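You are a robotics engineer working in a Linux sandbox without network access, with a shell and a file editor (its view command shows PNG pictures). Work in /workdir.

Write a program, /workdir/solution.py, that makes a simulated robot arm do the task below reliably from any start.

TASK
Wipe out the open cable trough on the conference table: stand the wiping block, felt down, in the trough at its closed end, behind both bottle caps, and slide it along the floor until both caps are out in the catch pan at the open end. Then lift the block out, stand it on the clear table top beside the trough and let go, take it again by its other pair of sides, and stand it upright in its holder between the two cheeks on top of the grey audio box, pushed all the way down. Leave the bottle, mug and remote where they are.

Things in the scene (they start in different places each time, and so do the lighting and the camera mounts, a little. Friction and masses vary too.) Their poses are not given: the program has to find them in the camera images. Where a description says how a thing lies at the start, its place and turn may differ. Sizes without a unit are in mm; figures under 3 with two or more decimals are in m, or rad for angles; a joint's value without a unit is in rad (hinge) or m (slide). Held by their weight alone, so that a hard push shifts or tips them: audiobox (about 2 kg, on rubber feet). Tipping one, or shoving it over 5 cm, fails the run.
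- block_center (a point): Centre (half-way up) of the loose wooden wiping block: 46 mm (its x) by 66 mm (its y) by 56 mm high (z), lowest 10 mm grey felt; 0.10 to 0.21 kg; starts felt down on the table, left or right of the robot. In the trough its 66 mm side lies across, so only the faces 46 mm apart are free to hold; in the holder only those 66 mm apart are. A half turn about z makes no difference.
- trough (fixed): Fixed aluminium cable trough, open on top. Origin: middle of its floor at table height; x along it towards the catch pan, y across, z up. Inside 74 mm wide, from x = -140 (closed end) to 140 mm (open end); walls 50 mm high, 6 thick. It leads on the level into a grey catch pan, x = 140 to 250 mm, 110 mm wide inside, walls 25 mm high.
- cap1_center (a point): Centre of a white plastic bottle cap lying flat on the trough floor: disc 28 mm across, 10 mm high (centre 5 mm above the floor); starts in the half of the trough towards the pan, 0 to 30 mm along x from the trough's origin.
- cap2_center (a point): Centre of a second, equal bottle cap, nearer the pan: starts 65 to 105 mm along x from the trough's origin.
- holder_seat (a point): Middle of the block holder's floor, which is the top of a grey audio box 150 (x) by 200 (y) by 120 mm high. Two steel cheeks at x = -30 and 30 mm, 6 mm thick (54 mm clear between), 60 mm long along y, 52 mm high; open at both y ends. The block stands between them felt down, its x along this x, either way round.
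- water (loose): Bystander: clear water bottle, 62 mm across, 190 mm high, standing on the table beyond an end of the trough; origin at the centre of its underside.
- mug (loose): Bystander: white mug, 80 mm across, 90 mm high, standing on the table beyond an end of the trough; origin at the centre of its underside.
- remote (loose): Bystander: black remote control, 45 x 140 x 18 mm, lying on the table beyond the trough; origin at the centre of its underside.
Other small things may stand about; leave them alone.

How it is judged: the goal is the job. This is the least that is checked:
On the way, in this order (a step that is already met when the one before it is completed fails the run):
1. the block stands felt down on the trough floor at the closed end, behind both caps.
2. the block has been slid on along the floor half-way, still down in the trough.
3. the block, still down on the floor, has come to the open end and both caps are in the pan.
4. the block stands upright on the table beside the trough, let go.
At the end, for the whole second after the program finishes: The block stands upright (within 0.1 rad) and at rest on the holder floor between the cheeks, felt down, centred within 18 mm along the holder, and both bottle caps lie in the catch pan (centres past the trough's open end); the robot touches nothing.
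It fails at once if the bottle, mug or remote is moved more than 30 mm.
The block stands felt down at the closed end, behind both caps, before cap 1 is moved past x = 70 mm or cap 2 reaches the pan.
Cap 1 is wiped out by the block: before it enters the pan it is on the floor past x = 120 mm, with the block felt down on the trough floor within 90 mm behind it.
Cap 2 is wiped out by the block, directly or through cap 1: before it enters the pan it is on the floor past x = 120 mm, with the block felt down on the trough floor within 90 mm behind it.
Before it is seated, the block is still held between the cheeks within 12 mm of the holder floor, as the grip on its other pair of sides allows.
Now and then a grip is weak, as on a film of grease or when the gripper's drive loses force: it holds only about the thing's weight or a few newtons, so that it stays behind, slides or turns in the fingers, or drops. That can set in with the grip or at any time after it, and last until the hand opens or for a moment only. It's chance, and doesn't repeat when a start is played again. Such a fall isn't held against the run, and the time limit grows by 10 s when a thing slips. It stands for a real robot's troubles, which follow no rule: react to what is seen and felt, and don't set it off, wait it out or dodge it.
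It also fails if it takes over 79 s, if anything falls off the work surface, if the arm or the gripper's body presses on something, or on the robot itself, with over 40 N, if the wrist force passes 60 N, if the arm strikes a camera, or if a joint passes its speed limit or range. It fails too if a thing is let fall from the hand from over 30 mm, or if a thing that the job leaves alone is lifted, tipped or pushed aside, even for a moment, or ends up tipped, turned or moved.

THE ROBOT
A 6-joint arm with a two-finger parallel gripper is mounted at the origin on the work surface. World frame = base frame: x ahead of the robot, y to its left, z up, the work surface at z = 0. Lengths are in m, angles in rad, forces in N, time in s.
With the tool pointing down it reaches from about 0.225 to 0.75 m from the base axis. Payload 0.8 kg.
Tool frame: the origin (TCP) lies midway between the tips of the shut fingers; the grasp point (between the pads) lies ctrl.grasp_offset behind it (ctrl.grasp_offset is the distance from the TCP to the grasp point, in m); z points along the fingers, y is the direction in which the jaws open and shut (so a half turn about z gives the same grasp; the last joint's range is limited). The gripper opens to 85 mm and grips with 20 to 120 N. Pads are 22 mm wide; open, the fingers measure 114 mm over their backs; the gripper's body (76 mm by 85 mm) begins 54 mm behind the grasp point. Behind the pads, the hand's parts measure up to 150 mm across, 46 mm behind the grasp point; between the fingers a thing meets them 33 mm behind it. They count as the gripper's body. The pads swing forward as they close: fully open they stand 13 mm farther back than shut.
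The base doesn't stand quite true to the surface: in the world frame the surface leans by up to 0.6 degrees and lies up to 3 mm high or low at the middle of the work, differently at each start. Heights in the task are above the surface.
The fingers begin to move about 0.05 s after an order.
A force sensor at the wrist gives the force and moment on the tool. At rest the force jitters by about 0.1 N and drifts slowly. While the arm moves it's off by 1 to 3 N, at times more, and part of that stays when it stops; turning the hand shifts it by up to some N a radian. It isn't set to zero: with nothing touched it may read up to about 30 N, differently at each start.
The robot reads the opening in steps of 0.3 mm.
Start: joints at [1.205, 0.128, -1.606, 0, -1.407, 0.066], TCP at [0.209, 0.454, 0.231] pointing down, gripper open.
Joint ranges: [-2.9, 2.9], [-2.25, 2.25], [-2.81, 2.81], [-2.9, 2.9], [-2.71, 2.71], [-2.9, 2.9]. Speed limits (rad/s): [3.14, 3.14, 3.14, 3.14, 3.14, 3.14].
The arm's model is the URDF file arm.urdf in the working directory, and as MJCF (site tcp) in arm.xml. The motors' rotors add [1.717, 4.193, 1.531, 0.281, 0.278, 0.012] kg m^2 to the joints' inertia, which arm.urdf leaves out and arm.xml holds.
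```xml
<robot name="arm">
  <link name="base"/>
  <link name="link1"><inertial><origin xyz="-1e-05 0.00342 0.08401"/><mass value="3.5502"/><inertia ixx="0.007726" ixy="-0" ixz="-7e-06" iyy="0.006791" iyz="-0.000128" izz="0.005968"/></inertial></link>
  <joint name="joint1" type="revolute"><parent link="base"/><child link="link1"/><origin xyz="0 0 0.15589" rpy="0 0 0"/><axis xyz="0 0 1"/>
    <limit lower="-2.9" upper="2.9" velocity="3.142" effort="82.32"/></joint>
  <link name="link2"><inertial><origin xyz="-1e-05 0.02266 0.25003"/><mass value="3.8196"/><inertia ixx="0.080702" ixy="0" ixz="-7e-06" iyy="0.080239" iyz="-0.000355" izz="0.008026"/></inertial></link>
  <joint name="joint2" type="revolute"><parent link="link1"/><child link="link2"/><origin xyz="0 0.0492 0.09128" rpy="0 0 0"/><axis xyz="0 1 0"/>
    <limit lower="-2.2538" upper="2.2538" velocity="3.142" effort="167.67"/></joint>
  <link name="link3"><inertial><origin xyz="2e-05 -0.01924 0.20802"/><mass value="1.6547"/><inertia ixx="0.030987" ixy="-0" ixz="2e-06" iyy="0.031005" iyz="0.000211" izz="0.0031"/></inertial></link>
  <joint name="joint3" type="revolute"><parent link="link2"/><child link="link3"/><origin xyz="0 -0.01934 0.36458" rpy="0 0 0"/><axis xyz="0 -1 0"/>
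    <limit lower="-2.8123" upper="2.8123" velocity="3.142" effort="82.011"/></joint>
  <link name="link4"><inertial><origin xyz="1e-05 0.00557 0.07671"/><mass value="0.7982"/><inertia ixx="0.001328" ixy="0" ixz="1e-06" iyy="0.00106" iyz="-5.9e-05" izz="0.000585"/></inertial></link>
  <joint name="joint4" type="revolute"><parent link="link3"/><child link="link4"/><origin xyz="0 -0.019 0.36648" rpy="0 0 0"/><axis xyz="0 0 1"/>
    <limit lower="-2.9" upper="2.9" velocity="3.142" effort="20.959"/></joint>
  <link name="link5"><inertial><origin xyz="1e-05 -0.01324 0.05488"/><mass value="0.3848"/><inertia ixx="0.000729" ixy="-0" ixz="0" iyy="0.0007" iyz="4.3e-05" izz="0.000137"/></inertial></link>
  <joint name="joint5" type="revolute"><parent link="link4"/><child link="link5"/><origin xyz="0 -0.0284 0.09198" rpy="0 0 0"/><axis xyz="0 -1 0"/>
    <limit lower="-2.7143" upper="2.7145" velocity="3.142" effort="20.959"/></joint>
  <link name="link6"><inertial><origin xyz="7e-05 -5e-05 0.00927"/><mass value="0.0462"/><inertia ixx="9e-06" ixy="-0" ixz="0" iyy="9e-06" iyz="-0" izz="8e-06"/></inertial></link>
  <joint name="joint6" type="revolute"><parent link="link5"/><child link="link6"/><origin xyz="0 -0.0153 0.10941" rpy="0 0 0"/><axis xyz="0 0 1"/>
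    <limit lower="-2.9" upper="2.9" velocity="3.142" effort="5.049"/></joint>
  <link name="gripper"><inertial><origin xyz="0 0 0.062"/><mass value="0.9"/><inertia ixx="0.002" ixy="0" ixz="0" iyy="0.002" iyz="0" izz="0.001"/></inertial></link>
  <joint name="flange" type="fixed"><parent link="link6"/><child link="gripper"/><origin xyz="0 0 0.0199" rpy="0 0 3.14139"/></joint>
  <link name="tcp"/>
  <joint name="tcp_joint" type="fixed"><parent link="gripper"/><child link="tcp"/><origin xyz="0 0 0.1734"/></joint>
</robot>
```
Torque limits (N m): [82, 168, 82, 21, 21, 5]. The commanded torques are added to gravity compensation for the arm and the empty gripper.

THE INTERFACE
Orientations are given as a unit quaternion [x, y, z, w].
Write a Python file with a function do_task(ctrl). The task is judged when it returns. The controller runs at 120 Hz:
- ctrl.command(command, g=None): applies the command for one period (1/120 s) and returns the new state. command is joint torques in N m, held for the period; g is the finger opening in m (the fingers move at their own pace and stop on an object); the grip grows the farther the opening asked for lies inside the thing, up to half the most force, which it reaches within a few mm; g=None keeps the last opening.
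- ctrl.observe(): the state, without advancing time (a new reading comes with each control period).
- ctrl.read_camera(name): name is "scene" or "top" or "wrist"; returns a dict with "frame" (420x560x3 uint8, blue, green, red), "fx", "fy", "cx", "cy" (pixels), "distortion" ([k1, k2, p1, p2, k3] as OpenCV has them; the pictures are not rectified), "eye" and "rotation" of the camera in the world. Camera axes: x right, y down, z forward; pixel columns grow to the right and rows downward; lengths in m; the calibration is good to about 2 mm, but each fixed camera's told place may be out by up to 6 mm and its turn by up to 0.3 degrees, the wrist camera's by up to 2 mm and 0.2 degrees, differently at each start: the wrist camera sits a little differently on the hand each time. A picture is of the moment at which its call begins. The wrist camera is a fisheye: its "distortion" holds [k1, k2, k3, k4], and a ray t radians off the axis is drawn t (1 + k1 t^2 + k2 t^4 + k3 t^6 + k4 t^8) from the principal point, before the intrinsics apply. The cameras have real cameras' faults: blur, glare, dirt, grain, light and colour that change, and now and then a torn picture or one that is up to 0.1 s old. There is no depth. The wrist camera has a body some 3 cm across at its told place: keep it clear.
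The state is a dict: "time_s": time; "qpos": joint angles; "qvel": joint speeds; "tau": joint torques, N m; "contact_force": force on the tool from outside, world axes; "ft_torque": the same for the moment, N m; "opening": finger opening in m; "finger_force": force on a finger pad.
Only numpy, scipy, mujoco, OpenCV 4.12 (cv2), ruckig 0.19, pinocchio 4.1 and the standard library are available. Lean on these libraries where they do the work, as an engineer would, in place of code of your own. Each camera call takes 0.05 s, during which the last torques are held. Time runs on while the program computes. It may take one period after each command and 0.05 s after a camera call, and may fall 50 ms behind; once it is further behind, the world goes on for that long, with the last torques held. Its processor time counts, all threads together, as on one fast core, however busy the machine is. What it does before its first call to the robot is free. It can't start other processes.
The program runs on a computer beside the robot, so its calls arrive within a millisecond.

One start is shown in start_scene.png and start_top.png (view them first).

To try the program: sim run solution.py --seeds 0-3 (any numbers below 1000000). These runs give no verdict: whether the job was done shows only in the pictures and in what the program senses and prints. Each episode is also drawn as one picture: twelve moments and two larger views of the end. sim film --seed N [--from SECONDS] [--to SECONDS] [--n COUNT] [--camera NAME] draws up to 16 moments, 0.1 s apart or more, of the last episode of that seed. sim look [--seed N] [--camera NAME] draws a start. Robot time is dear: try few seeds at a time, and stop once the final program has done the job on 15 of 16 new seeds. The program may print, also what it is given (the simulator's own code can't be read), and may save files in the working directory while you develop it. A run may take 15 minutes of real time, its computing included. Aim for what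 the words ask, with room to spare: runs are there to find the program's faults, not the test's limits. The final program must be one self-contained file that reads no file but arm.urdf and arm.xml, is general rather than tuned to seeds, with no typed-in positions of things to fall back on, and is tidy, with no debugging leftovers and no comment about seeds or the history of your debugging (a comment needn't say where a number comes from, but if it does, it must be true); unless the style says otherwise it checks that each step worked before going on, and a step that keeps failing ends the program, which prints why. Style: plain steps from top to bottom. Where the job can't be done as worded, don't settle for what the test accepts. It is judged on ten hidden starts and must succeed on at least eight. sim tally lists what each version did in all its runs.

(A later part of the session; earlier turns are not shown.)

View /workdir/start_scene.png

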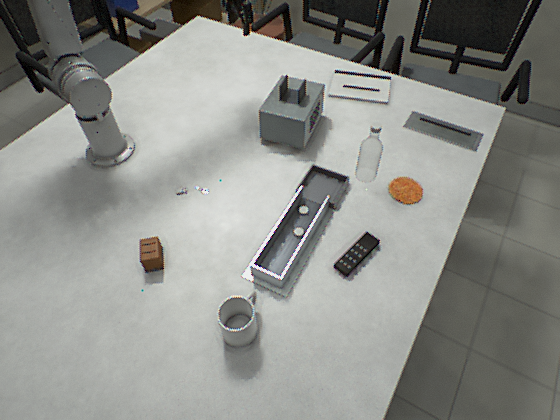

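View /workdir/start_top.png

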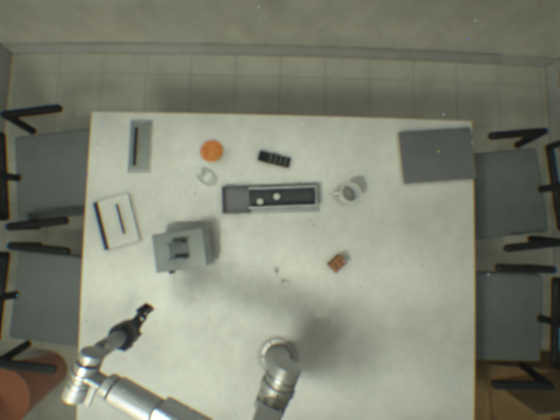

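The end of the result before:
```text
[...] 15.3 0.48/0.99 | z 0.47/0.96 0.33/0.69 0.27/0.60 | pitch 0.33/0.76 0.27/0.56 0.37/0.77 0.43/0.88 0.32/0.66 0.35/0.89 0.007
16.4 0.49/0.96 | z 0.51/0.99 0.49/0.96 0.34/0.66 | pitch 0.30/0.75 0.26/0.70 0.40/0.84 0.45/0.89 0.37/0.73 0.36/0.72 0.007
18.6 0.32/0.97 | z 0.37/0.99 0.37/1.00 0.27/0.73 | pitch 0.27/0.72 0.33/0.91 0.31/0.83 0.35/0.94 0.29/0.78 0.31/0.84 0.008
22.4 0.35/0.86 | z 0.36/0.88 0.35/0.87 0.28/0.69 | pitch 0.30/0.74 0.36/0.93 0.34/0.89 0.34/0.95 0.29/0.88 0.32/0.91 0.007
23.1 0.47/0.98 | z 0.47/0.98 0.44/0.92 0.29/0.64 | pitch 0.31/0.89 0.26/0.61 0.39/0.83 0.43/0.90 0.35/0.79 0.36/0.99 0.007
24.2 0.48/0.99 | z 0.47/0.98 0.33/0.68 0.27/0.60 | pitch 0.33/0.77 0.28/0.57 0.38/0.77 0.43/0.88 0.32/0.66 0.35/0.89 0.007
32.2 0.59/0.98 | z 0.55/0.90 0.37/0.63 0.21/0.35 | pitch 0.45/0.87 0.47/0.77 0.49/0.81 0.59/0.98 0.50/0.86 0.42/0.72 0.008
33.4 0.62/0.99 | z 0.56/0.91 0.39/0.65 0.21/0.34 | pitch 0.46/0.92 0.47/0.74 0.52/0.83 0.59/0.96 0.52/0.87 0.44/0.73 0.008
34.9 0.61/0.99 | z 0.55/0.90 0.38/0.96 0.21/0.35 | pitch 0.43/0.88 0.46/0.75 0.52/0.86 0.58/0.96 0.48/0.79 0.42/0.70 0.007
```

```bash
cd /workdir; cat > dev/t5.py <<'E'
from common import *
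ang=np.radians([180,225,270,315,360]);DIR=np.array([np.cos(ang),np.sin(ang)])
def blob(v,centre):
    u,w=np.rint(v.project(centre[None])[0]).astype(int)
    red=cv2.GaussianBlur(v.redness,(0,0),1.5)
    level=np.median(red[w-20:w+20,u-20:u+20]); base=np.median(red[:200])
    mask=(red>base+0.4*(level-base)).astype(np.uint8)
    mask=cv2.morphologyEx(mask,cv2.MORPH_OPEN,np.ones((7,7)))
    mask[270:]=0
    cs=cv2.findContours(mask,cv2.RETR_EXTERNAL,cv2.CHAIN_APPROX_SIMPLE)[0]
    return max(cs,key=cv2.contourArea)[:,0],mask
C=np.array(list(itertools.product(*WOOD.T)))
for s in range(3):
    d=pickle.load(open(f'data/s{s}.pkl','rb'));print(s)
    for n,r,st in d['pics']:
        if st['finger_force']<20 or n!='wrist': continue
        v=View(n,r);h=fk(st['qpos'])
        held=Pose(np.array([0,0,-.0085]),np.diag([1.,-1,-1])@turn(Z,np.pi/2 if st['opening']<.055 else 0))
        piv=Pose(np.array([0,0,-.022]),np.eye(3))
        sup=lambda b:(v.project(b.to_world(C))@DIR).max(0)
        c,m=blob(v,h.to_world([.02,0,-.0365]))
        print('%.1f'%st['time_s'],(c@DIR).max(0)-sup(h@held))
        if s==2 and (st['time_s']<13 or st['time_s']>34):
            print('   z',*[sup(h@Pose(dz*Z,np.eye(3))@held)-sup(h@held) for dz in (.005,.01,.015)],'\n   pitch',*[sup(h@piv@Pose(ZERO,turn(Y,a))@piv.inverse()@held)-sup(h@held) for a in (-.4,-.2,-.1,.1,.2,.4)])
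E
python dev/t5.py
```

```text
0
11.0 [-2.5 -4.3 -1.4 -3.8  0.7]
11.7 [-4.5 -5.  -2.4 -3.8  1.7]
13.4 [-4.5 -6.4 -2.4 -3.1  2.7]
14.1 [-4.5 -6.4 -2.4 -3.8  1.7]
15.1 [-1.5 -5.  -2.4 -3.1  4.7]
17.3 [ -3.5  -5.7 -18.4 -10.1   5.7]
21.0 [ -4.5  -6.4 -18.4 -10.1   5.7]
21.8 [-4.5 -2.9 -2.4 -2.4  4.7]
22.8 [-4.5 -6.4 -2.4 -3.8  1.7]
30.6 [-7.  -3.6 -0.8 -4.6 -0.3]
1
10.2 [  1.5  -2.2 -27.4 -25.7  -5.3]
10.9 [  1.5  -2.9 -29.4 -25.7  -5.3]
12.7 [  1.5  -2.2 -27.4 -25.7  -5.3]
13.4 [  1.5  -2.2 -28.4 -25.   -4.3]
14.4 [  4.5  -1.5 -25.4 -24.3  -4.3]
16.6 [  1.5  -2.2 -24.4 -23.6  -2.3]
20.4 [  2.5  -2.2 -22.4 -22.9  -2.3]
21.1 [  1.5   3.5 -16.4 -23.6  -3.3]
22.2 [  1.5  -2.2 -28.4 -25.   -4.3]
30.1 [ 1.  -0.8 -3.8 -9.6 -5.3]
31.2 [ 1.  -0.1 -3.8 -8.2 -5.3]
33.0 [-1.  -2.2 -0.8 -7.5 -5.3]
2
12.5 [ 1.5 -2.2 -1.4 -3.8  1.7]
   z [-4.7 -0.2  2.4  1.4 -0.8] [-9.1 -0.4  4.7  2.7 -1.5] [-13.2  -0.7   6.8   4.   -2.2] 
   pitch [-11.6   5.5 -11.1  -5.4  -1.9] [ -5.8   4.5 -12.2  -9.1  -1. ] [-2.8  2.7 -5.8 -4.3 -0.5] [2.7 3.3 5.2 3.9 0.4] [5.2 8.2 9.7 7.4 0.9] [ 9.2 16.6 16.1 12.6  1.5]
13.1 [ 1.5 -2.2 -1.4 -3.8  1.7]
14.7 [ 1.5 -2.9 -1.4 -3.1  1.7]
15.3 [ 1.5 -2.9 -1.4 -3.1  0.7]
16.4 [ 6.5  0.7 -0.4 -2.4  1.7]
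18.6 [  5.5   0.6 -21.4 -14.4   3.7]
22.4 [  4.5  -0.8 -19.4 -13.7   3.7]
23.1 [ 2.5  2.1 -0.4 -2.3  2.7]
24.2 [ 1.5 -2.9 -1.4 -3.8  0.7]
32.2 [-1.  -2.2 -0.8 -3.2  0.7]
33.4 [-1.  -2.2 -0.8 -2.5  0.7]
34.9 [ 0.  -2.2 -1.8 -3.2  0.7]
   z [-5.2 -0.   3.   1.4 -1.9] [-10.1  -0.    5.8   2.7  -3.7] [-14.7  -0.1   8.5   3.9  -5.4] 
   pitch [ -8.9   7.7 -16.9  -5.3  -3.3] [ -4.2   5.1 -11.6  -9.3  -1.6] [-2.   2.9 -5.6 -4.5 -0.7] [1.8 4.5 5.2 4.2 0.7] [3.3 9.4 9.9 8.1 1.2] [ 5.3 18.1 17.3 14.7  2. ]
```

```bash
cd /workdir; cat > dev/t6.py <<'E'
from common import *
ims=[]
for s in range(3):
    d=pickle.load(open(f'data/s{s}.pkl','rb'))
    for n,r,st in d['pics']:
        if st['finger_force']<20 or n!='wrist': continue
        v=View(n,r)
        ims.append(cv2.applyColorMap(np.clip((v.redness+.2)*250,0,255).astype(np.uint8),cv2.COLORMAP_TURBO)[120:,90:390])
mont(ims,6)
E
python dev/t6.py
```

View /workdir/pics/show.png

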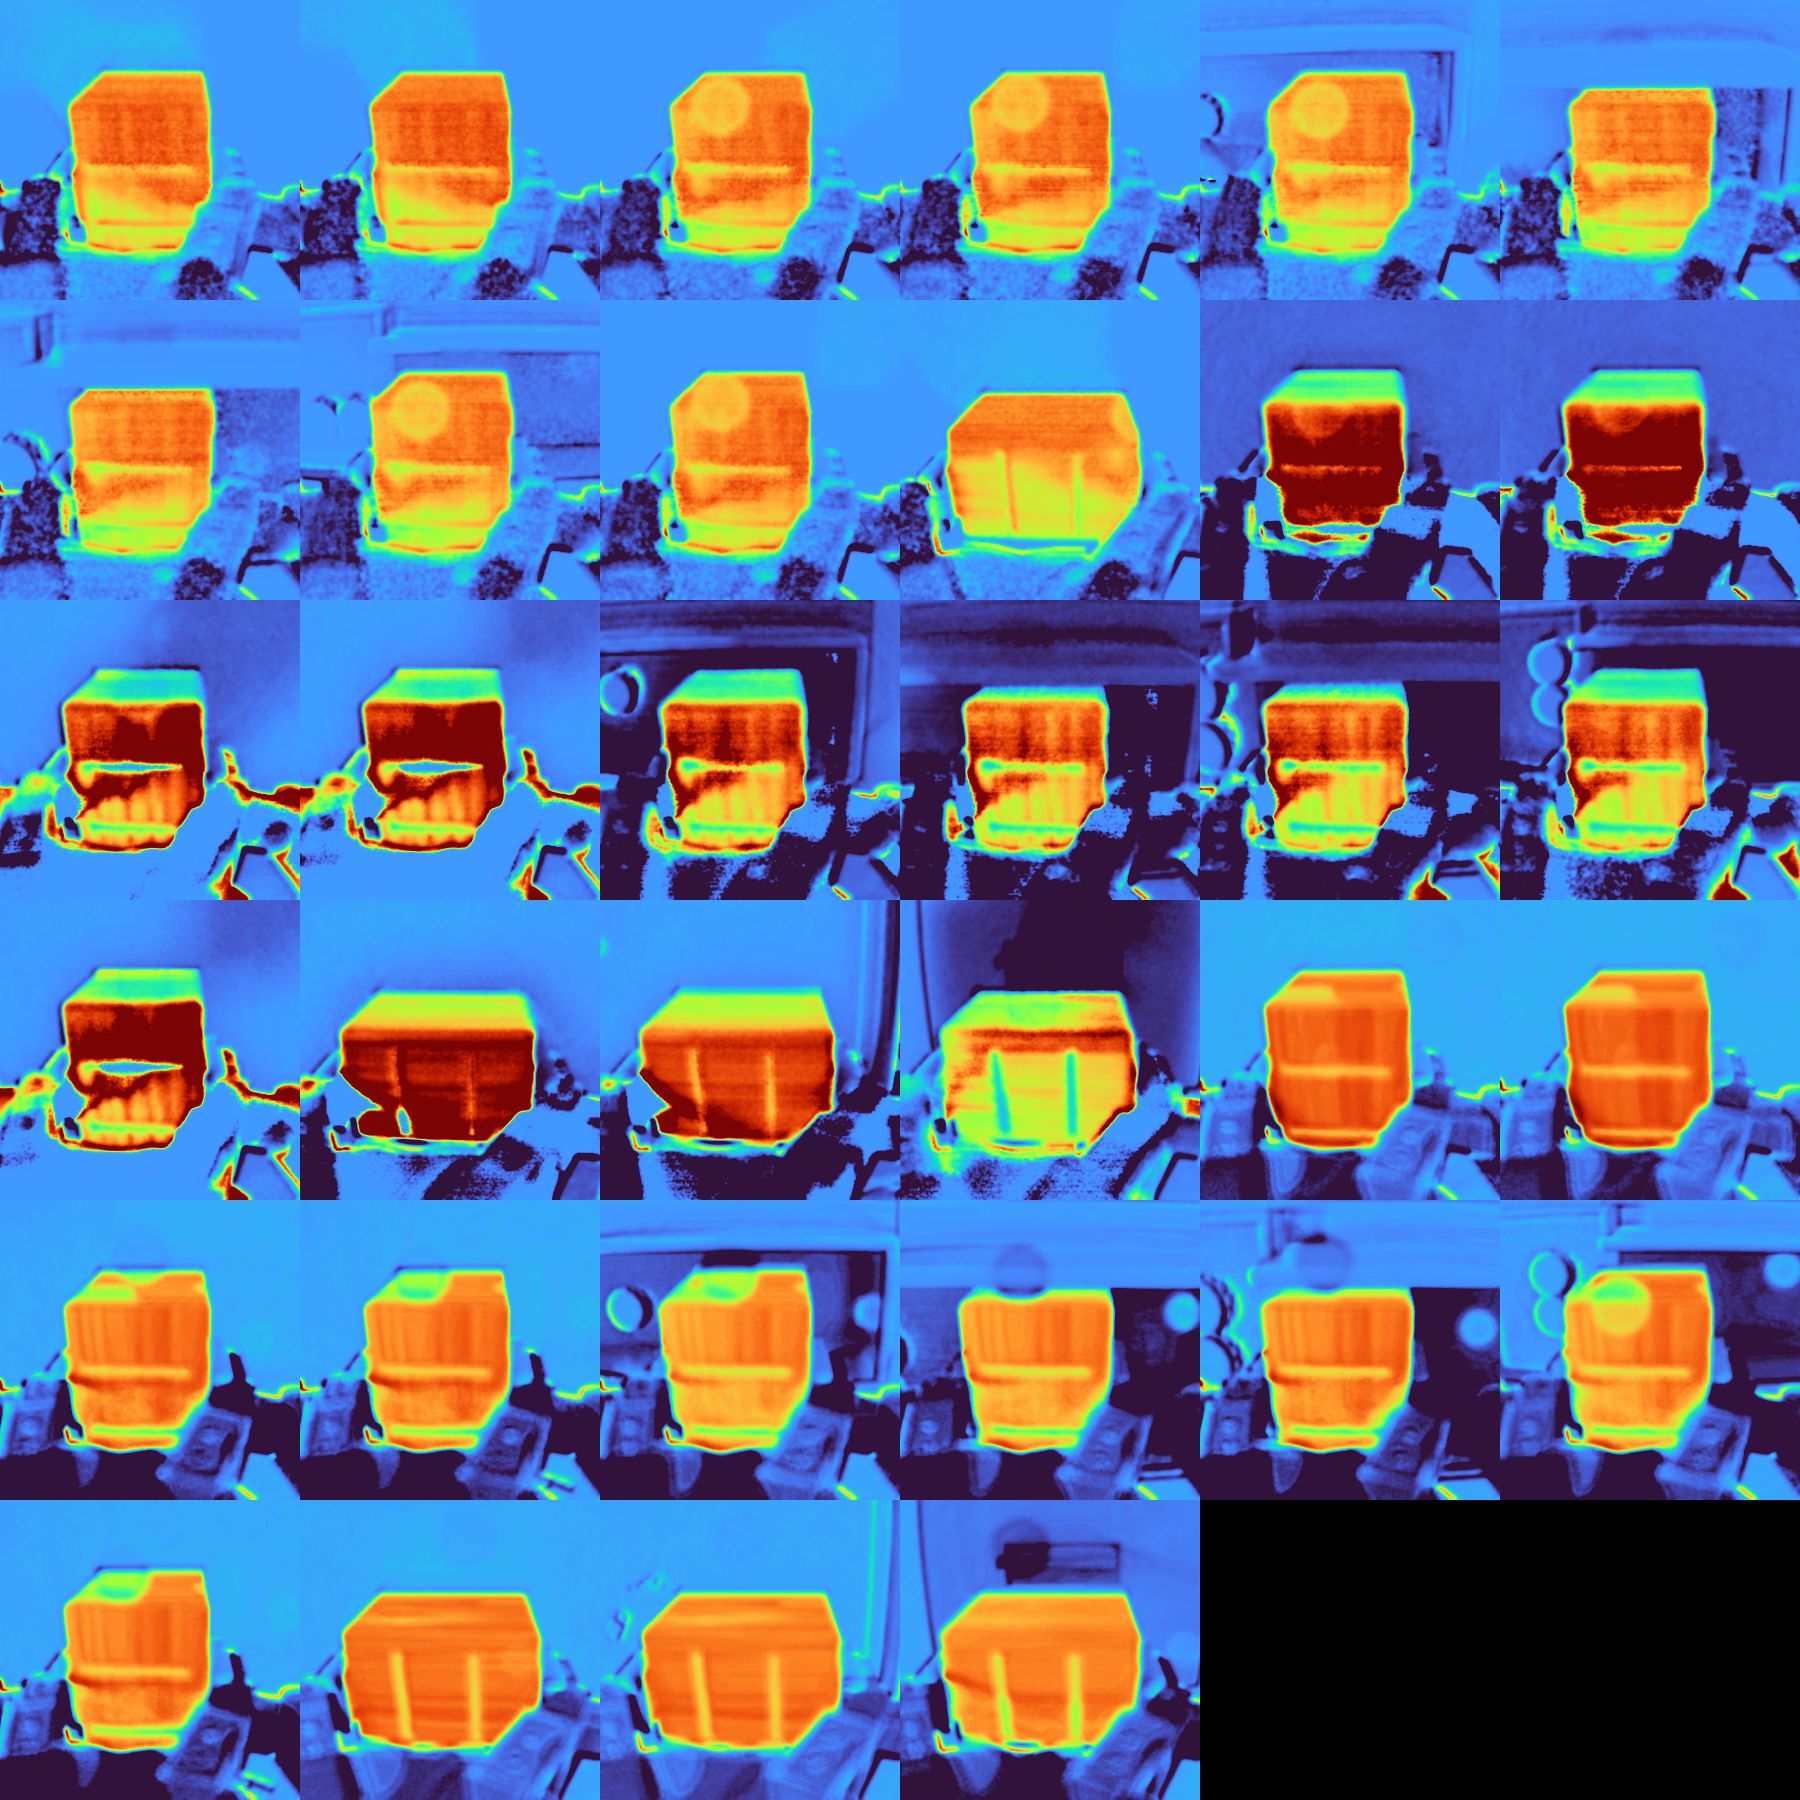

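```bash
cd /workdir; python - <<'E'
s=open('solution.py').read()

# ---- geometry: solids
a=s.index('def box_distance'); b=s.index('# ---------------------------------------------------------------- pictures')
s=s[:a]+'''def corners_of(low, high):
    return np.array(list(itertools.product(*zip(low, high))))


def lean(block):
    return np.arccos(np.clip(block.R[2, 2], -1, 1))


def distance_to(solid, pose, points):
    """Level distance from a solid's footprint."""
    outside = np.abs(pose.to_local(points)[..., :2] - solid[:2]) - solid[2:4]
    return np.linalg.norm(np.maximum(outside, 0), axis=-1)


'''+s[b:]
s=s.replace('''WIPE_START, WIPE_END = -0.092, 0.130    # the block's centre along the trough
TRAVEL_HEIGHT = 0.215         # the finger tips clear the bottle and the holder
TRIES = 4
''','''
# Solids as (centre x, centre y, half length x, half length y, top), each in its thing's frame.
TROUGH_WALLS = [(0, -0.04, 0.14, 0.003, 0.05), (0, 0.04, 0.14, 0.003, 0.05), (-0.143, 0, 0.003, 0.043, 0.05),
                (0.195, -0.058, 0.055, 0.003, 0.025), (0.195, 0.058, 0.055, 0.003, 0.025),
                (0.253, 0, 0.003, 0.061, 0.025)]
BOX = (0, 0, 0.075, 0.1, BOX_TOP)
CHEEKS = [(-0.03, 0, 0.003, 0.03, 0.172), (0.03, 0, 0.003, 0.03, 0.172)]

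WIPE_START, WIPE_END = -0.092, 0.130    # the block's centre along the trough
GRIP_DEPTH = 0.018            # of the grasp point below the block's top
TRAVEL_HEIGHT = 0.215         # the finger tips clear the bottle and the holder
TRIES = 5
''')
s=s.replace("from scipy.spatial.transform","from scipy.optimize import least_squares\nfrom scipy.spatial.transform")

a=s.index('def search_clear_spot'); b=s.index('# ---------------------------------------------------------------- fine fit')
s=s[:a]+'''def clutter_map(views):
    """The sharpest detail seen within a hand's reach of each place on the table."""
    clutter = 0
    for view in views:
        plan = cv2.GaussianBlur(view.plan(np.log(view.grey + 0.05), TABLE), (0, 0), 1.0)
        detail = np.abs(plan - cv2.GaussianBlur(plan, (0, 0), 4.0))
        clutter = clutter + cv2.dilate(detail, cv2.getStructuringElement(cv2.MORPH_ELLIPSE, (31, 31)))
    return clutter


def search_clear_spot(clutter, trough, box):
    """The cell of bare table on the robot's side of the trough that leaves the hand most room."""
    local = trough.to_local(TABLE)
    along, beside = local[..., 0], local[..., 1] * np.sign(trough.to_local(ZERO)[1])
    room = distance_to(BOX, box, TABLE)
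    allowed = (np.abs(along) < 0.12) & (beside > 0.125) & (beside < 0.19) & (room > 0.1) & IN_REACH
    if not allowed.any():
        raise Setback("no room is seen beside the trough")
    cost = clutter + 0.5 * np.abs(beside - 0.14) + 0.1 * np.abs(along) + np.maximum(0.16 - room, 0)
    return peak(np.where(allowed, -cost, -np.inf))


'''+s[b:]

a=s.index('def fit_block'); b=s.index('# ---------------------------------------------------------------- the arm')
s=s[:a]+'''def match_at(view, model, pose, slack):
    """How well a model's edges match within `slack` of a pose."""
    return fit_edges(view, model, pose, [(axis, ZERO, slack) for axis in (X, Y)], scales=(1,))[1]


def fit_upright_block(view, near):
    """The block standing about at `near`; the match is no better than that of the grooves on top."""
    grid = level_grid(np.arange(-0.08, 0.08, CELL), np.arange(-0.08, 0.08, CELL)) + near + 0.02 * Z
    centre = at_height(grid[peak(cv2.GaussianBlur(view.plan(view.redness, grid), (0, 0), 4))], near[2])
    fits = [fit_edges(view, block_edges, Pose(centre, turn(Z, yaw)), on_level(0.01, 0.3), scales=(1, 0.35))
            for yaw in np.arange(6) * np.pi / 6]
    block, match = fit_edges(view, block_edges, max(fits, key=lambda fit: fit[1])[0], on_level(0.003, 0.06))
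    return block, min(match, match_at(view, groove_edges, block, 0.001))


def extents(pixels):
    """How far a set of pixels reaches in each of 16 directions, from the left over the top."""
    angles = np.pi + np.arange(16) * np.pi / 8
    return (pixels @ [np.cos(angles), np.sin(angles)]).max(0)


def wood_extents(view, last_row=None):
    """The extents of the largest wood-coloured patch, leaving out the picture's margins."""
    redness = cv2.GaussianBlur(view.redness, (0, 0), 1.5)
    mask = (redness > np.median(redness[:200]) + 0.2).astype(np.uint8)[:last_row]
    mask[:, :100] = mask[:, -100:] = 0
    mask = cv2.morphologyEx(mask, cv2.MORPH_OPEN, np.ones((9, 9)))
    contours = cv2.findContours(mask, cv2.RETR_EXTERNAL, cv2.CHAIN_APPROX_SIMPLE)[0]
    return extents(max(contours, key=cv2.contourArea)[:, 0]) if contours else np.zeros(16)


def fit_fallen_block(views, near):
    """The block in any attitude: the wood from its outlines, then which end has the felt."""
    middle = WOOD.mean(0)
    corners = corners_of(*(WOOD - middle))
    seen = np.hstack([wood_extents(view, 300) for view in views])

    def misfit(x):
        points = corners @ cv2.Rodrigues(x[3:])[0].T + x[:3]
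        return np.hstack([extents(view.project(points)) for view in views]) - seen

    starts = [Rotation.from_euler("ZYX", [yaw, roll, stand]).as_rotvec() for yaw in np.arange(4) * np.pi / 4
              for roll, stand in ((0, 0), (0.7, 0), (0, 0.8), (0, 1.5))]
    fits = [least_squares(misfit, np.r_[near, start], loss="soft_l1", x_scale=[0.03] * 3 + [1] * 3, max_nfev=15)
            for start in starts]
    best = min(fits, key=lambda fit: fit.cost)
    if np.median(np.abs(best.fun)) > 3:
        raise Setback("the block cannot be made out")
    wood = Pose(best.x[:3], cv2.Rodrigues(best.x[3:])[0])
    blocks = [wood @ Pose(ZERO, turn(Y, k * np.pi / 2)) @ Pose(-middle, np.eye(3)) for k in range(4)]

    def evidence(block):
        felt = np.mean([match_at(view, felt_edges, block, 0.002) for view in views])
        grooves = [match_at(view, groove_edges, block, 0.002) - 0.45 for view in views
                   if groove_edges(block.to_local(view.pose.p))]
        print("EVID", block.R[:, 2].round(2), round(felt, 2), np.round(grooves, 2), np.median(np.abs(best.fun)).round(2))
        return felt + 2 * sum(grooves) / len(views) - (block.R[2, 2] < -0.7)

    return max(blocks, key=evidence)


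def cap_contrast(view, trough):
    """The contrast of the brightest cap-sized disc on the trough's floor."""
    grid = level_grid(np.arange(-0.15, 0.17, 0.002), np.arange(-0.05, 0.051, 0.002), 0.01)
    contrast = spot_contrast(view.plan(np.log(view.grey + 0.05), trough.to_world(grid)), 5, 10)
    return contrast[(grid[..., 0] > -0.125) & (grid[..., 0] < 0.141) & (np.abs(grid[..., 1]) < 0.025)].max()


'''+s[b:]

a=s.index('class Job:')
s=s[:a]+'''class Job:
    """What is known of the scene, and the job's steps."""

    def __init__(self, ctrl):
        self.arm = Arm(ctrl)
        self.grasp_offset = ctrl.grasp_offset
        self.home = self.arm.p, self.arm.yaw
        self.trough = self.box = self.block = None    # poses as last seen
        self.spot = None          # clear table beside the trough
        self.bare = None          # which cells of the table are free of things
        self.caps_seen = None     # the caps' contrast before wiping
        self.held = None          # the block's pose in the hand
        self.width = None         # the opening at which it is held
        self.held_look = None     # its extents in the wrist picture when it was gripped
        self.resting = True       # it stands on something
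        self.lost = False         # it fell, and has to be searched for

    def say(self, text):
        print(f"{self.arm.state['time_s']:5.1f} s  {text}")

    def attempt(self, name, step):
        """Do a step; after a setback, free the hand and try again."""
        for tried in range(TRIES):
            try:
                if tried:
                    self.free_hand()
                step()
                return self.say(f"{name}: done")
            except Setback as reason:
                self.say(f"{name}: {reason}")
        raise GiveUp(f"'{name}' failed {TRIES} times")

    # ---- knowing the way

    def ground(self, points, margin):
        """The height of the highest known solid within `margin` of any of the points."""
        solids = [(s, self.trough) for s in TROUGH_WALLS] + [(s, self.box) for s in [BOX] + CHEEKS]
        tops = [pose.p[2] + s[4] for s, pose in solids if distance_to(s, pose, points).min() <= margin]
        return max(tops, default=self.trough.p[2])

    def floor(self, p):
        """The point of the table, or of the box's top, under `p`."""
        on_box = distance_to(BOX, self.box, p) == 0
        return at_height(p, self.box.p[2] + BOX_TOP if on_box else self.trough.p[2])

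    def is_bare(self, p):
        cell = np.rint((p - TABLE[0, 0])[:2] / CELL).astype(int)
        return self.bare[tuple(cell)] and self.ground(p, 0.06) < 0.02 and self.ground(p, 0.1) < 0.1

    def hand_yaw(self, yaw, p):
        """`yaw` or its half turn: in the wrist's range, the camera away from the trough's ends."""
        bearing = np.arctan2(p[1], p[0])
        inward = 1.2 * self.trough.p - p
        options = [y for y in yaw + np.pi * np.arange(-3, 4) if abs(y - bearing) < 2.5]
        return max(options, key=lambda y: inward @ turn(Z, y)[:, 0])

    def grip_yaw(self, block, sides):
        jaws = block.R[:, sides]
        return self.hand_yaw(np.arctan2(jaws[1], jaws[0]) + np.pi / 2, block.p)

    def trough_yaw(self):
        return self.hand_yaw(self.trough.yaw + np.pi / 2, self.trough.p)

    def go_over(self, p, yaw):
        """Take the empty hand up, across and down to `p`."""
        arm = self.arm
        far = np.linalg.norm((p - arm.p)[:2]) > 0.17
        height = max(p[2], self.ground(np.linspace(arm.p, p, 30), 0.09) + 0.03, TRAVEL_HEIGHT if far else 0)
        if arm.p[2] < height - 0.02:
            arm.move(at_height(arm.p, height))
        arm.move(at_height(p, height), yaw, 0.0)
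        if height > p[2]:
            arm.move(p)

    # ---- looking

    def look_down(self, p, yaw, height):
        """A wrist picture from about straight above `p`, the finger tips `height` over it."""
        hand = p + height * Z - 0.052 * turn(Z, yaw)[:, 0]
        self.go_over(at_height(hand, max(hand[2], self.ground(hand, 0.09) + 0.03)), yaw)
        return self.arm.look("wrist")[0]

    def fit_twice(self, view, fit):
        """Fit `view` and further wrist pictures until two in a row agree."""
        pose, match = fit(view)
        for _ in range(3):
            before = pose
            pose, match = fit(self.arm.look("wrist")[0])
            print("FIT", before.p.round(4), pose.p.round(4), round(before.yaw, 3), round(pose.yaw, 3), round(match, 2))
            if np.linalg.norm((pose.p - before.p)[:2]) < 0.001:
                return Pose((pose.p + before.p) / 2, pose.R), match
        return pose, 0.0

    def search_for_block(self):
        """Look for a fallen block from above where it was lost, then with the fixed cameras."""
        below = at_height(self.block.p, 0)
        p, redness = search_wood([self.look_down(below, self.hand_yaw(self.arm.yaw, below), 0.26)])
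        if redness < 0.15:
            self.go_over(*self.home)
            p, redness = search_wood(self.arm.look("top", "scene"))
        if redness < 0.06:
            raise Setback("the block is nowhere to be seen")
        self.block, self.lost = Pose(p, turn(Z, self.block.yaw)), False

    def locate_block(self, sides):
        """Measure the block, with the hand turned to grip it. True if it stands felt down."""
        if self.lost:
            self.search_for_block()
        for _ in range(3):
            near = self.floor(self.block.p) + BLOCK[2] / 2 * Z
            view = self.look_down(near, self.grip_yaw(self.block, sides), 0.11)
            self.block, match = self.fit_twice(view, lambda view: fit_upright_block(view, near))
            if match < 0.5:
                return self.locate_fallen_block()
            turned = abs(self.grip_yaw(self.block, sides) - self.arm.yaw) > 0.25
            if not turned and np.linalg.norm(self.block.p - near) < 0.02:
                break
        return True

    def locate_fallen_block(self):
        self.lost = True
        near, yaw = self.block.p, self.arm.yaw
        views = [self.look_down(near + side * turn(Z, yaw)[:, 1], yaw, 0.15) for side in (-0.05, 0.07)]
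        self.block, self.lost = fit_fallen_block(views, near), False
        print("FALLEN", self.block.p.round(4), self.block.R[:, 2].round(2))
        if lean(self.block) > 2.4:
            raise Setback("the block lies upside down")
        return False

    # ---- holding the block

    def dropped(self):
        return self.arm.state["opening"] < self.width - 0.004

    def grip_is_weak(self):
        return self.arm.state["finger_force"] < 20

    def look_in_hand(self):
        return wood_extents(self.arm.look("wrist")[0], 270)[[0, 2, 4]]

    def check_hold(self):
        """The block's left and far edges must be where they were in the picture when gripped."""
        for _ in range(2):
            if self.held_look is None:
                return
            change = self.look_in_hand() - self.held_look
            print("HOLD", change)
            if (np.abs(change) < [9, 9, 5]).all():
                return
        raise Setback("the block has shifted in the fingers")

    def opening_for(self, sides):
        """The wider of two openings at which the fingers can go down beside the block, if any."""
        block = self.block
        hand = Pose(block.p, hand_rotation(self.grip_yaw(block, sides)))
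        for opening in BLOCK[sides] + np.array([0.018, 0.010]):
            across = opening / 2 + np.linspace(0, 0.0145, 4)
            fingers = hand.to_world(level_grid(np.linspace(-0.011, 0.011, 5), np.r_[across, -across]))
            if self.ground(fingers, 0.002) < block.p[2] - 0.008:
                return opening
        return None

    def grip(self, sides):
        arm, block = self.arm, self.block
        top = block.to_world(corners_of(-BLOCK / 2, BLOCK / 2))[:, 2].max()
        goal = at_height(block.p, top - GRIP_DEPTH - self.grasp_offset)
        arm.opening = self.opening_for(sides) or BLOCK[sides] + 0.010
        arm.move(at_height(goal, max(top + 0.015, self.ground(goal, 0.09) + 0.01)), self.grip_yaw(block, sides))
        arm.zero_force()
        if not arm.move(goal, speed=0.08, until=lambda: arm.force[2] > 8):
            arm.move(at_height(arm.p, top + 0.02))
            raise Setback("a finger met something beside the block")
        arm.set_opening(BLOCK[sides] - 0.012)
        held = arm.hand.inverse() @ block
        self.held, self.width, self.resting = Pose(held.p * [1, 0, 1], held.R), BLOCK[sides], True
        if abs(arm.state["opening"] - self.width) > 0.003 or self.grip_is_weak():
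            raise Setback("the grip did not take")
        in_full_view = self.ground(block.p + 0.03 * arm.hand.R[:, 0], 0.015) < 0.02
        self.held_look = self.look_in_hand() if in_full_view else None

    def take(self, sides):
        """Grip the standing block by the given sides, first moving it if that cannot be done."""
        upright = self.locate_block(sides)
        for _ in range(2):
            if upright and self.opening_for(sides):
                break
            self.stand_up(upright)
            upright = self.locate_block(sides)
        if not upright:
            raise Setback("the block does not stand")
        self.grip(sides)

    def stand_up(self, upright):
        """Take the block as it lies and stand it on the clear spot."""
        self.say("the block is hemmed in" if upright else "the block has fallen over")
        slope = np.abs(self.block.R[2, :2])
        self.grip(min((NARROW, WIDE), key=lambda s: slope[s] + (0 if self.opening_for(s) else 0.4)))
        up = self.held.R[:, 2]
        tilt = np.clip(-np.arctan2(up[0], -up[2]), -1.08, 1.08)
        if abs(tilt) < 0.2:
            self.carry(self.spot, self.trough_yaw())
        else:
            # The hand leans away from the box and a little towards the base; a block that is
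            # within a half radian of upright then drops onto its felt.
            away = -np.sign(np.cross(self.spot, self.box.p)[2])
            bearing = np.arctan2(self.spot[1], self.spot[0])
            yaw = bearing + away * (2.0 if tilt > 0 else 2.0 - np.pi)
            self.carry(self.spot, yaw)
            self.move_held(self.hand_over(self.spot + 0.04 * Z, yaw, tilt), yaw, tilt)
        self.lower(self.spot, 3)
        self.let_go()

    def hand_over(self, p, yaw, tilt=0.0):
        """The hand's place that has the held block over `p`, its lowest point at p's height."""
        block = Pose(ZERO, hand_rotation(yaw, tilt)) @ self.held
        return p - at_height(block.p, block.to_world(corners_of(-BLOCK / 2, BLOCK / 2))[:, 2].min())

    def move_held(self, p, yaw=None, tilt=None, wary=True):
        """Move with the block. If `wary`, stop for a weak grip where it can be put down."""
        arm = self.arm

        def trouble():
            if self.dropped():
                return "the block has left the fingers"
            if np.linalg.norm(arm.force) > 15:
                return "the block has met something"
            if wary and self.grip_is_weak() and self.is_bare(arm.p):
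                return "the grip has gone weak"
            return None

        self.resting = False
        if not arm.move(p, yaw, tilt, speed=0.35, until=trouble):
            raise Setback(trouble() or "the block was disturbed")

    def carry(self, p, yaw, wary=True):
        """Lift the block clear of what lies on the way, and take it over `p`.

        When not `wary` the block is known to sit badly in the fingers, and is given more room.
        """
        arm = self.arm
        way = np.linspace(arm.p, p, 40)
        height = max(self.trough.p[2] + 0.03, self.ground(way, 0.05) + 0.02, self.ground(way, 0.1) - 0.055)
        goal = self.hand_over(at_height(p, height + (0 if wary else 0.035)), yaw)
        if goal[2] > arm.p[2] + 0.003:
            self.move_held(at_height(arm.p, goal[2]), wary=wary)
            if wary:
                self.check_hold()
        self.move_held(at_height(goal, arm.p[2]), yaw, 0.0, wary)

    def give_way(self):
        """A period's level shift of the hand away from a force that is beyond the sensor's noise."""
        force = self.arm.force * [1, 1, 0]
        return 0.001 * DT * (force - np.clip(force, -2.5, 2.5))

    def lower(self, p, press):
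        """Lower the block to the floor at `p` until it presses. Returns how far above it stopped."""
        arm = self.arm
        floor = self.hand_over(p, arm.yaw, arm.tilt)[2]

        def touches():
            return arm.force[2] > 7 or self.dropped()

        if arm.p[2] > floor + 0.1:
            arm.move(at_height(arm.p, floor + 0.06), speed=0.3, until=touches)
        arm.zero_force()
        if arm.move(at_height(arm.p, min(arm.p[2], floor + 0.012)), speed=0.07, until=touches):
            while arm.force[2] < press and arm.p[2] > floor - 0.012 and not self.dropped():
                speed = 0.02 if arm.force[2] < 2.5 else 0.006
                arm.step(arm.p + self.give_way() - speed * DT * Z, arm.yaw, arm.tilt)
        arm.wait(0.1)
        if self.dropped():
            raise Setback("the block has left the fingers")
        self.resting = arm.p[2] < floor + 0.012
        print("DOWN", round(arm.p[2] - floor, 4), arm.force.round(1))
        return arm.p[2] - floor

    def insert(self, p, press):
        """Lower the block into a gap, trying to either side if it lands on the rim."""
        arm = self.arm
        self.check_hold()
        above = arm.p
        for shift in (0.003, -0.003, 0.0):
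            height = self.lower(p, press)
            if height <= -0.012:
                raise Setback("the block slides in the fingers")
            if self.resting:
                return
            arm.move(at_height(arm.p, above[2]))
            self.check_hold()
            arm.move(above + shift * arm.hand.R[:, 0])
        raise Setback("the block does not go in")

    def let_go(self):
        arm = self.arm
        hand = arm.hand
        self.block = Pose((hand @ self.held).p, turn(Z, (hand @ self.held).yaw))
        self.lost = self.dropped()
        arm.set_opening(self.width + 0.010)
        self.held = None
        arm.move(arm.p - 0.06 * hand.R[:, 2])
        if arm.tilt:
            arm.move(arm.p + 0.08 * Z)
            arm.move(arm.p, tilt=0.0)

    def free_hand(self):
        """After a setback: put the block down if it is still in the fingers, and open them."""
        arm = self.arm
        if self.held is None:
            return
        if not self.resting and not self.dropped():
            if not self.is_bare(arm.p):
                self.carry(self.spot, self.hand_yaw(arm.yaw, self.spot), wary=False)
            self.lower(self.floor(arm.p), 3)
        self.let_go()

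    # ---- the steps

    def survey(self):
        views = self.arm.look("top", "scene")
        self.trough, trough_match = search_outline(views, TROUGH_OUTLINE, 2 * np.pi)
        self.box, box_match = search_outline(views, BOX_OUTLINE, np.pi)
        block, redness = search_wood(views)
        print("ROUGH", self.trough.p, self.box.p, block, np.round([trough_match, box_match, redness], 2))
        if trough_match < 0.3 or box_match < 0.2 or redness < 0.06:
            raise Setback("the fixed cameras do not show the trough, the box and the block")
        self.block = Pose(block, np.eye(3))
        clutter = clutter_map(views)
        spot = search_clear_spot(clutter, self.trough, self.box)
        self.spot = TABLE[spot]
        self.bare = (clutter <= 1.5 * clutter[spot]) | (np.linalg.norm(TABLE - block, axis=-1) < 0.04)

    def measure_holder(self):
        view = self.look_down(self.box.p, self.hand_yaw(self.box.yaw, self.box.p), 0.25)
        box, match = self.fit_twice(view, lambda view: fit_fixture(view, box_edges, self.box))
        if match < 0.3:
            raise Setback("the box is not seen clearly")
        self.box = box

    def measure_trough(self):
        view = self.look_down(self.trough.p, self.trough_yaw(), 0.16)
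        trough, match = self.fit_twice(view, lambda view: fit_fixture(view, trough_edges, self.trough))
        if match < 0.3:
            raise Setback("the trough is not seen clearly")
        self.trough, self.spot = trough, at_height(self.spot, trough.p[2])
        self.caps_seen = cap_contrast(view, trough)

    def wipe(self):
        arm, trough = self.arm, self.trough
        self.take(NARROW)
        along, across, _ = trough.to_local(self.block.p)
        if abs(along) < 0.14 and abs(across) < 0.01:    # let go in the trough: go on from there
            self.insert(self.floor(self.block.p), 5)
        else:
            start = trough.to_world(WIPE_START * X)
            self.carry(self.spot, self.trough_yaw())
            self.carry(start, self.trough_yaw())
            self.insert(start, 5)
        end = self.hand_over(trough.to_world(WIPE_END * X), arm.yaw)
        sideways, offset = trough.R[:, 1], np.zeros(3)

        def follow_floor():
            offset[:] += sideways * (sideways @ self.give_way()) + 0.001 * DT * (arm.force[2] - 5) * Z
            return offset

        def trouble():
            return self.grip_is_weak() or abs(offset[2]) > 0.006 or np.linalg.norm(arm.force) > 25

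        if not arm.move(at_height(end, arm.p[2]), self.trough_yaw(), speed=0.08, until=trouble, offset=follow_floor):
            raise Setback("the block slipped or stuck on the way")
        print("SLID", offset.round(4), arm.force.round(1))

    def stand_beside(self):
        if self.held is None:
            self.take(NARROW)
        self.carry(self.spot, self.trough_yaw())
        self.lower(self.spot, 4)
        self.let_go()
        if not self.locate_block(NARROW) or np.linalg.norm((self.block.p - self.spot)[:2]) > 0.03:
            raise Setback("the block does not stand where it was put")

    def trough_is_empty(self):
        view = self.look_down(self.trough.p, self.trough_yaw(), 0.16)
        contrast = min(cap_contrast(v, self.trough) for v in [view] + self.arm.look("wrist"))
        print("CAPS", contrast, self.caps_seen)
        return contrast < 0.5 * self.caps_seen

    def seat(self):
        holder, yaw = self.box.to_world(BOX_TOP * Z), self.hand_yaw(self.box.yaw, self.box.p)
        self.take(WIDE)
        self.carry(holder, yaw)
        self.insert(holder, 8)
        self.let_go()
        upright = self.locate_block(WIDE)
        across, along, _ = self.box.to_local(self.block.p)
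        print("SEAT", across, along)
        if not upright or abs(across) > 0.006 or abs(along) > 0.012:
            raise Setback("the block does not sit in the holder")


def do_task(ctrl):
    job = Job(ctrl)
    try:
        job.attempt("survey the table", job.survey)
        job.attempt("measure the holder", job.measure_holder)
        job.attempt("measure the trough", job.measure_trough)
        for _ in range(2):
            job.attempt("wipe the trough", job.wipe)
            job.attempt("stand the block beside it", job.stand_beside)
            if job.trough_is_empty():
                break
            job.say("a cap is still in the trough")
        else:
            raise GiveUp("wiping does not clear the trough")
        job.attempt("seat the block", job.seat)
    except (GiveUp, Setback) as reason:
        job.say(f"giving up: {reason}")
    job.arm.wait(0.2)
'''
s=s.replace('''    def move(self, p, yaw=None, tilt=None, speed=0.5, until=None):
        """A straight move. Brakes and returns False as soon as `until()` holds."""
        for pose in self.path(p, yaw, tilt, speed):
            before = np.r_[self.p, self.yaw, self.tilt]
            self.step(*pose)
''','''    def move(self, p, yaw=None, tilt=None, speed=0.5, until=None, offset=lambda: ZERO):
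        """A straight move, shifted by `offset()`. Brakes and returns False once `until()` holds."""
        for place, *angles in self.path(p, yaw, tilt, speed):
            before = np.r_[self.p, self.yaw, self.tilt]
            self.step(place + offset(), *angles)
''')
s=s.replace('''        length = np.linalg.norm(change[:3]) + 1e-4
''','''        if np.abs(change).max() < 1e-4:
            return
        length = np.linalg.norm(change[:3]) + 1e-4
''')
s=s.replace("        if arm.tilt:\n","        if abs(arm.tilt) > 0.01:\n")
open('solution.py','w').write(s)
E
dev/run.sh 0,3,4,5
```

```text
seed 0: ran (38.03 s, 0.47 s of it while the program computed)
  peaks (forces smoothed over 0.04 s; joint_speed as a share of its limit): {'wrist_N': 9.06, 'joint_speed': 0.69}
  printed:
    ROUGH [ 0.622 -0.08   0.   ] [ 0.434 -0.324  0.   ] [0.522 0.356 0.   ] [0.65 0.44 0.18]
      0.2 s  survey the table: done
    FIT [ 0.4392 -0.3227 -0.0036] [ 0.4393 -0.3228 -0.0039] 2.948 2.946 0.41
      3.1 s  measure the holder: done
    FIT [ 0.6216 -0.0829  0.0025] [ 0.6216 -0.0829  0.0025] 1.404 1.404 0.43
      5.1 s  measure the trough: done
    FIT [0.518  0.3492 0.0305] [0.5179 0.3493 0.0305] -0.15 -0.147 0.54
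    HOLD [-1.     -0.7071 -1.    ]
    HOLD [-2.     -2.8284 -1.    ]
    HOLD [ 1.     -1.4142 -1.    ]
    DOWN -0.0031 [-0.5 -0.3  5.1]
    SLID [ 0.     -0.      0.0015] [ 0.  -0.8  5. ]
     19.0 s  wipe the trough: done
    HOLD [-2.  0. -1.]
    DOWN -0.0022 [-0.6 -0.3  4.8]
    FIT [ 0.4738 -0.0407  0.0305] [ 0.4738 -0.0407  0.0305] 1.401 1.401 0.53
     24.8 s  stand the block beside it: done
    CAPS 0.1253833 0.4866394
    FIT [ 0.4763 -0.0383  0.0305] [ 0.4763 -0.0383  0.0305] 1.406 1.406 0.54
    HOLD [6.     3.5355 0.    ]
    HOLD [ 0.     -1.4142  0.    ]
    DOWN 0.0044 [-1.9  1.2  9.7]
    FIT [ 0.4412 -0.3237  0.1442] [ 0.4412 -0.3237  0.1442] 2.946 2.946 0.53
    SEAT -0.0021371014543732 0.0004949140835879977
     36.5 s  seat the block: done
    REC r509280
seed 3: ran (37.13 s, 0.47 s of it while the program computed)
  peaks (forces smoothed over 0.04 s; joint_speed as a share of its limit): {'wrist_N': 8.81, 'joint_speed': 0.68}
  printed:
    ROUGH [ 0.634 -0.148  0.   ] [0.45  0.332 0.   ] [ 0.454 -0.332  0.   ] [0.71 0.54 0.34]
      0.2 s  survey the table: done
    FIT [ 0.4428  0.3358 -0.002 ] [ 0.4428  0.3358 -0.002 ] 0.276 0.276 0.52
      2.0 s  measure the holder: done
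    FIT [ 0.6275 -0.1455 -0.0032] [ 0.6275 -0.1455 -0.0032] 1.596 1.596 0.73
      4.4 s  measure the trough: done
    FIT [ 0.4539 -0.3405  0.0248] [ 0.4539 -0.3405  0.0248] -0.073 -0.073 0.53
    HOLD [0. 0. 0.]
    HOLD [ 0.  0. -1.]
    HOLD [ 5.      3.5355 -1.    ]
    DOWN 0.0019 [-0.8 -0.   5.3]
    SLID [0.     0.     0.0009] [ 0.1 -0.5  5.7]
     17.7 s  wipe the trough: done
    HOLD [ 2.      1.4142 -1.    ]
    DOWN 0.0006 [-0.8 -0.1  5.3]
    FIT [ 0.4616 -0.1366  0.0248] [ 0.4616 -0.1366  0.0248] 1.602 1.602 0.51
     23.3 s  stand the block beside it: done
    CAPS 0.3031267 1.1633519
    FIT [ 0.463  -0.1351  0.0248] [ 0.463  -0.1351  0.0248] 1.602 1.607 0.55
    HOLD [ 1.      1.4142 -0.    ]
    HOLD [5.     2.8284 1.    ]
    DOWN -0.0002 [-1.6 -1.   9.8]
    FIT [0.4449 0.3367 0.146 ] [0.4449 0.3367 0.146 ] 0.272 0.272 0.53
    SEAT 0.0022997901658456184 0.0003059996746757736
     35.6 s  seat the block: done
    REC r507558
seed 4: ran (64.85 s, 0.48 s of it while the program computed)
  peaks (forces smoothed over 0.04 s; joint_speed as a share of its limit): {'wrist_N': 9.73, 'joint_speed': 0.68}
  printed:
    ROUGH [ 0.638 -0.116  0.   ] [0.466 0.24  0.   ] [ 0.422 -0.296  0.   ] [0.74 0.51 0.31]
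      0.2 s  survey the table: done
    FIT [0.4721 0.2377 0.0008] [0.4721 0.2377 0.0008] 3.066 3.066 0.66
      2.2 s  measure the holder: done
    FIT [ 0.6458 -0.0986  0.0009] [ 0.6458 -0.0986  0.0009] 1.426 1.426 0.63
      4.3 s  measure the trough: done
    FIT [ 0.4237 -0.3153  0.0289] [ 0.4237 -0.3153  0.0289] 0.194 0.194 0.51
      9.4 s  wipe the trough: the grip has gone weak
    DOWN -0.0107 [0.1 0.5 5.9]
    FIT [ 0.424  -0.3151  0.0289] [ 0.424  -0.3151  0.0289] 0.202 0.202 0.51
    HOLD [ 1.  0. -1.]
    HOLD [ -2.      -1.4142 -22.    ]
    HOLD [ -2.      -1.4142 -22.    ]
     17.6 s  wipe the trough: the block has shifted in the fingers
    DOWN -0.0009 [-0.5  0.5  5.5]
    FIT [ 0.4823 -0.0758  0.0289] [ 0.4823 -0.076   0.0289] 1.422 1.421 0.58
     23.8 s  wipe the trough: the grip has gone weak
    DOWN -0.0107 [0.1 0.2 4.6]
    FIT [ 0.4824 -0.0755  0.0289] [ 0.4824 -0.0755  0.0289] 1.433 1.433 0.57
    HOLD [0. 0. 0.]
    HOLD [0. 0. 0.]
    HOLD [7.     4.9497 0.    ]
    DOWN -0.0011 [-0.5  1.   5.5]
    SLID [ 0.     -0.     -0.0002] [-0.1 -0.4  4.8]
     36.1 s  wipe the trough: done
    HOLD [ 3.      1.4142 25.    ]
    HOLD [ 3.      1.4142 25.    ]
     37.1 s  stand the block beside it: the block has shifted in the fingers
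    DOWN -0.0002 [-0.1 -0.2  2.8]
    FIT [ 0.4823 -0.0759  0.0289] [ 0.4823 -0.0759  0.0289] 1.421 1.421 0.58
    HOLD [ 0.     -1.4142  0.    ]
    DOWN -0.0002 [ 0.  -0.2  2.9]
    FIT [ 0.4823 -0.0757  0.0289] [ 0.4823 -0.0757  0.0289] 1.424 1.426 0.58
     49.1 s  stand the block beside it: done
    CAPS 0.3387547 1.2662369
    FIT [ 0.4829 -0.0768  0.0289] [ 0.4829 -0.0768  0.0289] 1.443 1.443 0.57
    FIT [ 0.4841 -0.075   0.0289] [ 0.4841 -0.075   0.0289] 1.424 1.424 0.59
    HOLD [5.     1.4142 0.    ]
    HOLD [ 0.     -1.4142  1.    ]
    DOWN -0.0008 [-1.2 -1.2 10. ]
    FIT [0.4748 0.2379 0.1488] [0.4748 0.2379 0.1488] -0.07 -0.07 0.57
    SEAT -0.0026158842079112665 -0.00045892019366478297
     63.4 s  seat the block: done
    REC r556135
seed 5: stopped at 79.00 s: out of time (79.0 s, 0.5 s of it while the program computed)
  peaks (forces smoothed over 0.04 s; joint_speed as a share of its limit): {'wrist_N': 17.66, 'joint_speed': 0.68}
  printed:
    ROUGH [ 0.606 -0.132  0.   ] [ 0.422 -0.348  0.   ] [0.322 0.368 0.   ] [0.73 0.62 0.24]
      0.2 s  survey the table: done
    FIT [ 0.4195 -0.3496 -0.006 ] [ 0.4195 -0.3495 -0.006 ] 0.206 0.205 0.78
      3.2 s  measure the holder: done
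    FIT [ 0.6055 -0.1555 -0.005 ] [ 0.6055 -0.1555 -0.0053] 1.498 1.498 0.58
      5.2 s  measure the trough: done
    FIT [0.3232 0.3749 0.0228] [0.3233 0.3749 0.0228] 2.676 2.676 0.58
    FIT [0.3235 0.3741 0.0228] [0.3235 0.3741 0.0228] 2.669 2.669 0.55
    HOLD [ 1.  0. -1.]
    HOLD [-1.     -0.7071 -1.    ]
    HOLD [2.     1.4142 0.    ]
    DOWN 0.0295 [-1.5  1.5  6.3]
    HOLD [2.     1.4142 0.    ]
    DOWN 0.0295 [-3.7  2.   7.5]
    HOLD [ 1.      1.4142 -0.    ]
    DOWN 0.0295 [-1.   1.5  6.4]
    HOLD [3.     1.4142 0.    ]
     22.0 s  wipe the trough: the block does not go in
    DOWN -0.0039 [-0.5  0.5  5.6]
    FIT [ 0.4549 -0.0773  0.0228] [ 0.4549 -0.0773  0.0228] 1.504 1.504 0.54
    HOLD [ 0.  0. -2.]
    HOLD [ 0.  0. -2.]
    HOLD [ 4.      2.1213 -1.    ]
    DOWN 0.0289 [-2.8  2.3 13.2]
    HOLD [ 4.      2.1213 -1.    ]
    DOWN 0.0289 [-2.9  2.4 13.1]
    HOLD [ 4.      2.1213 -1.    ]
    DOWN 0.0289 [-3.1  2.2 13.1]
    HOLD [ 5.      2.1213 -1.    ]
     38.1 s  wipe the trough: the block does not go in
    DOWN -0.0002 [0.1 0.5 3.6]
    FIT [ 0.4541 -0.077   0.0228] [ 0.4542 -0.077   0.0228] 1.502 1.498 0.55
    HOLD [ 0.  0. -3.]
    HOLD [ 0.  0. -3.]
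    HOLD [ 4.      2.1213 -2.    ]
    DOWN 0.0289 [-2.4  2.8 12.9]
    HOLD [ 4.      2.1213 -2.    ]
    DOWN 0.0289 [ 0.4 -0.2 10.2]
    HOLD [ 3.      2.1213 -3.    ]
    DOWN 0.0289 [ 0.2  0.1 10. ]
    HOLD [ 4.      2.1213 -2.    ]
     53.9 s  wipe the trough: the block does not go in
    DOWN 0.0 [ 0.  -0.2  1.4]
    FIT [ 0.454  -0.0772  0.0228] [ 0.454  -0.0772  0.0228] 1.5 1.5 0.55
    HOLD [ 0.  0. -3.]
    HOLD [ 0.  0. -3.]
    HOLD [ 4.      2.1213 -2.    ]
    DOWN 0.0289 [-2.9  2.1 13.7]
    HOLD [ 5.      2.1213 -2.    ]
    DOWN 0.0289 [-2.7  2.3 13. ]
    HOLD [ 4.      2.1213 -2.    ]
    DOWN 0.0289 [-3.   2.1 13.5]
    HOLD [ 5.      2.1213 -1.    ]
     69.7 s  wipe the trough: the block does not go in
    DOWN -0.0002 [-0.3 -0.4  3.2]
    FIT [ 0.4542 -0.0771  0.0228] [ 0.4542 -0.0771  0.0228] 1.5 1.5 0.55
    HOLD [ 0.  0. -3.]
    HOLD [ 0.  0. -3.]
    REC r555779
seed 0 drawn, picture: /workdir/pics/film_19_0.png
seed 3 drawn, picture: /workdir/pics/film_19_3.png
seed 4 drawn, picture: /workdir/pics/film_19_4.png
seed 5 drawn, picture: /workdir/pics/film_19_5.png
4 run
```

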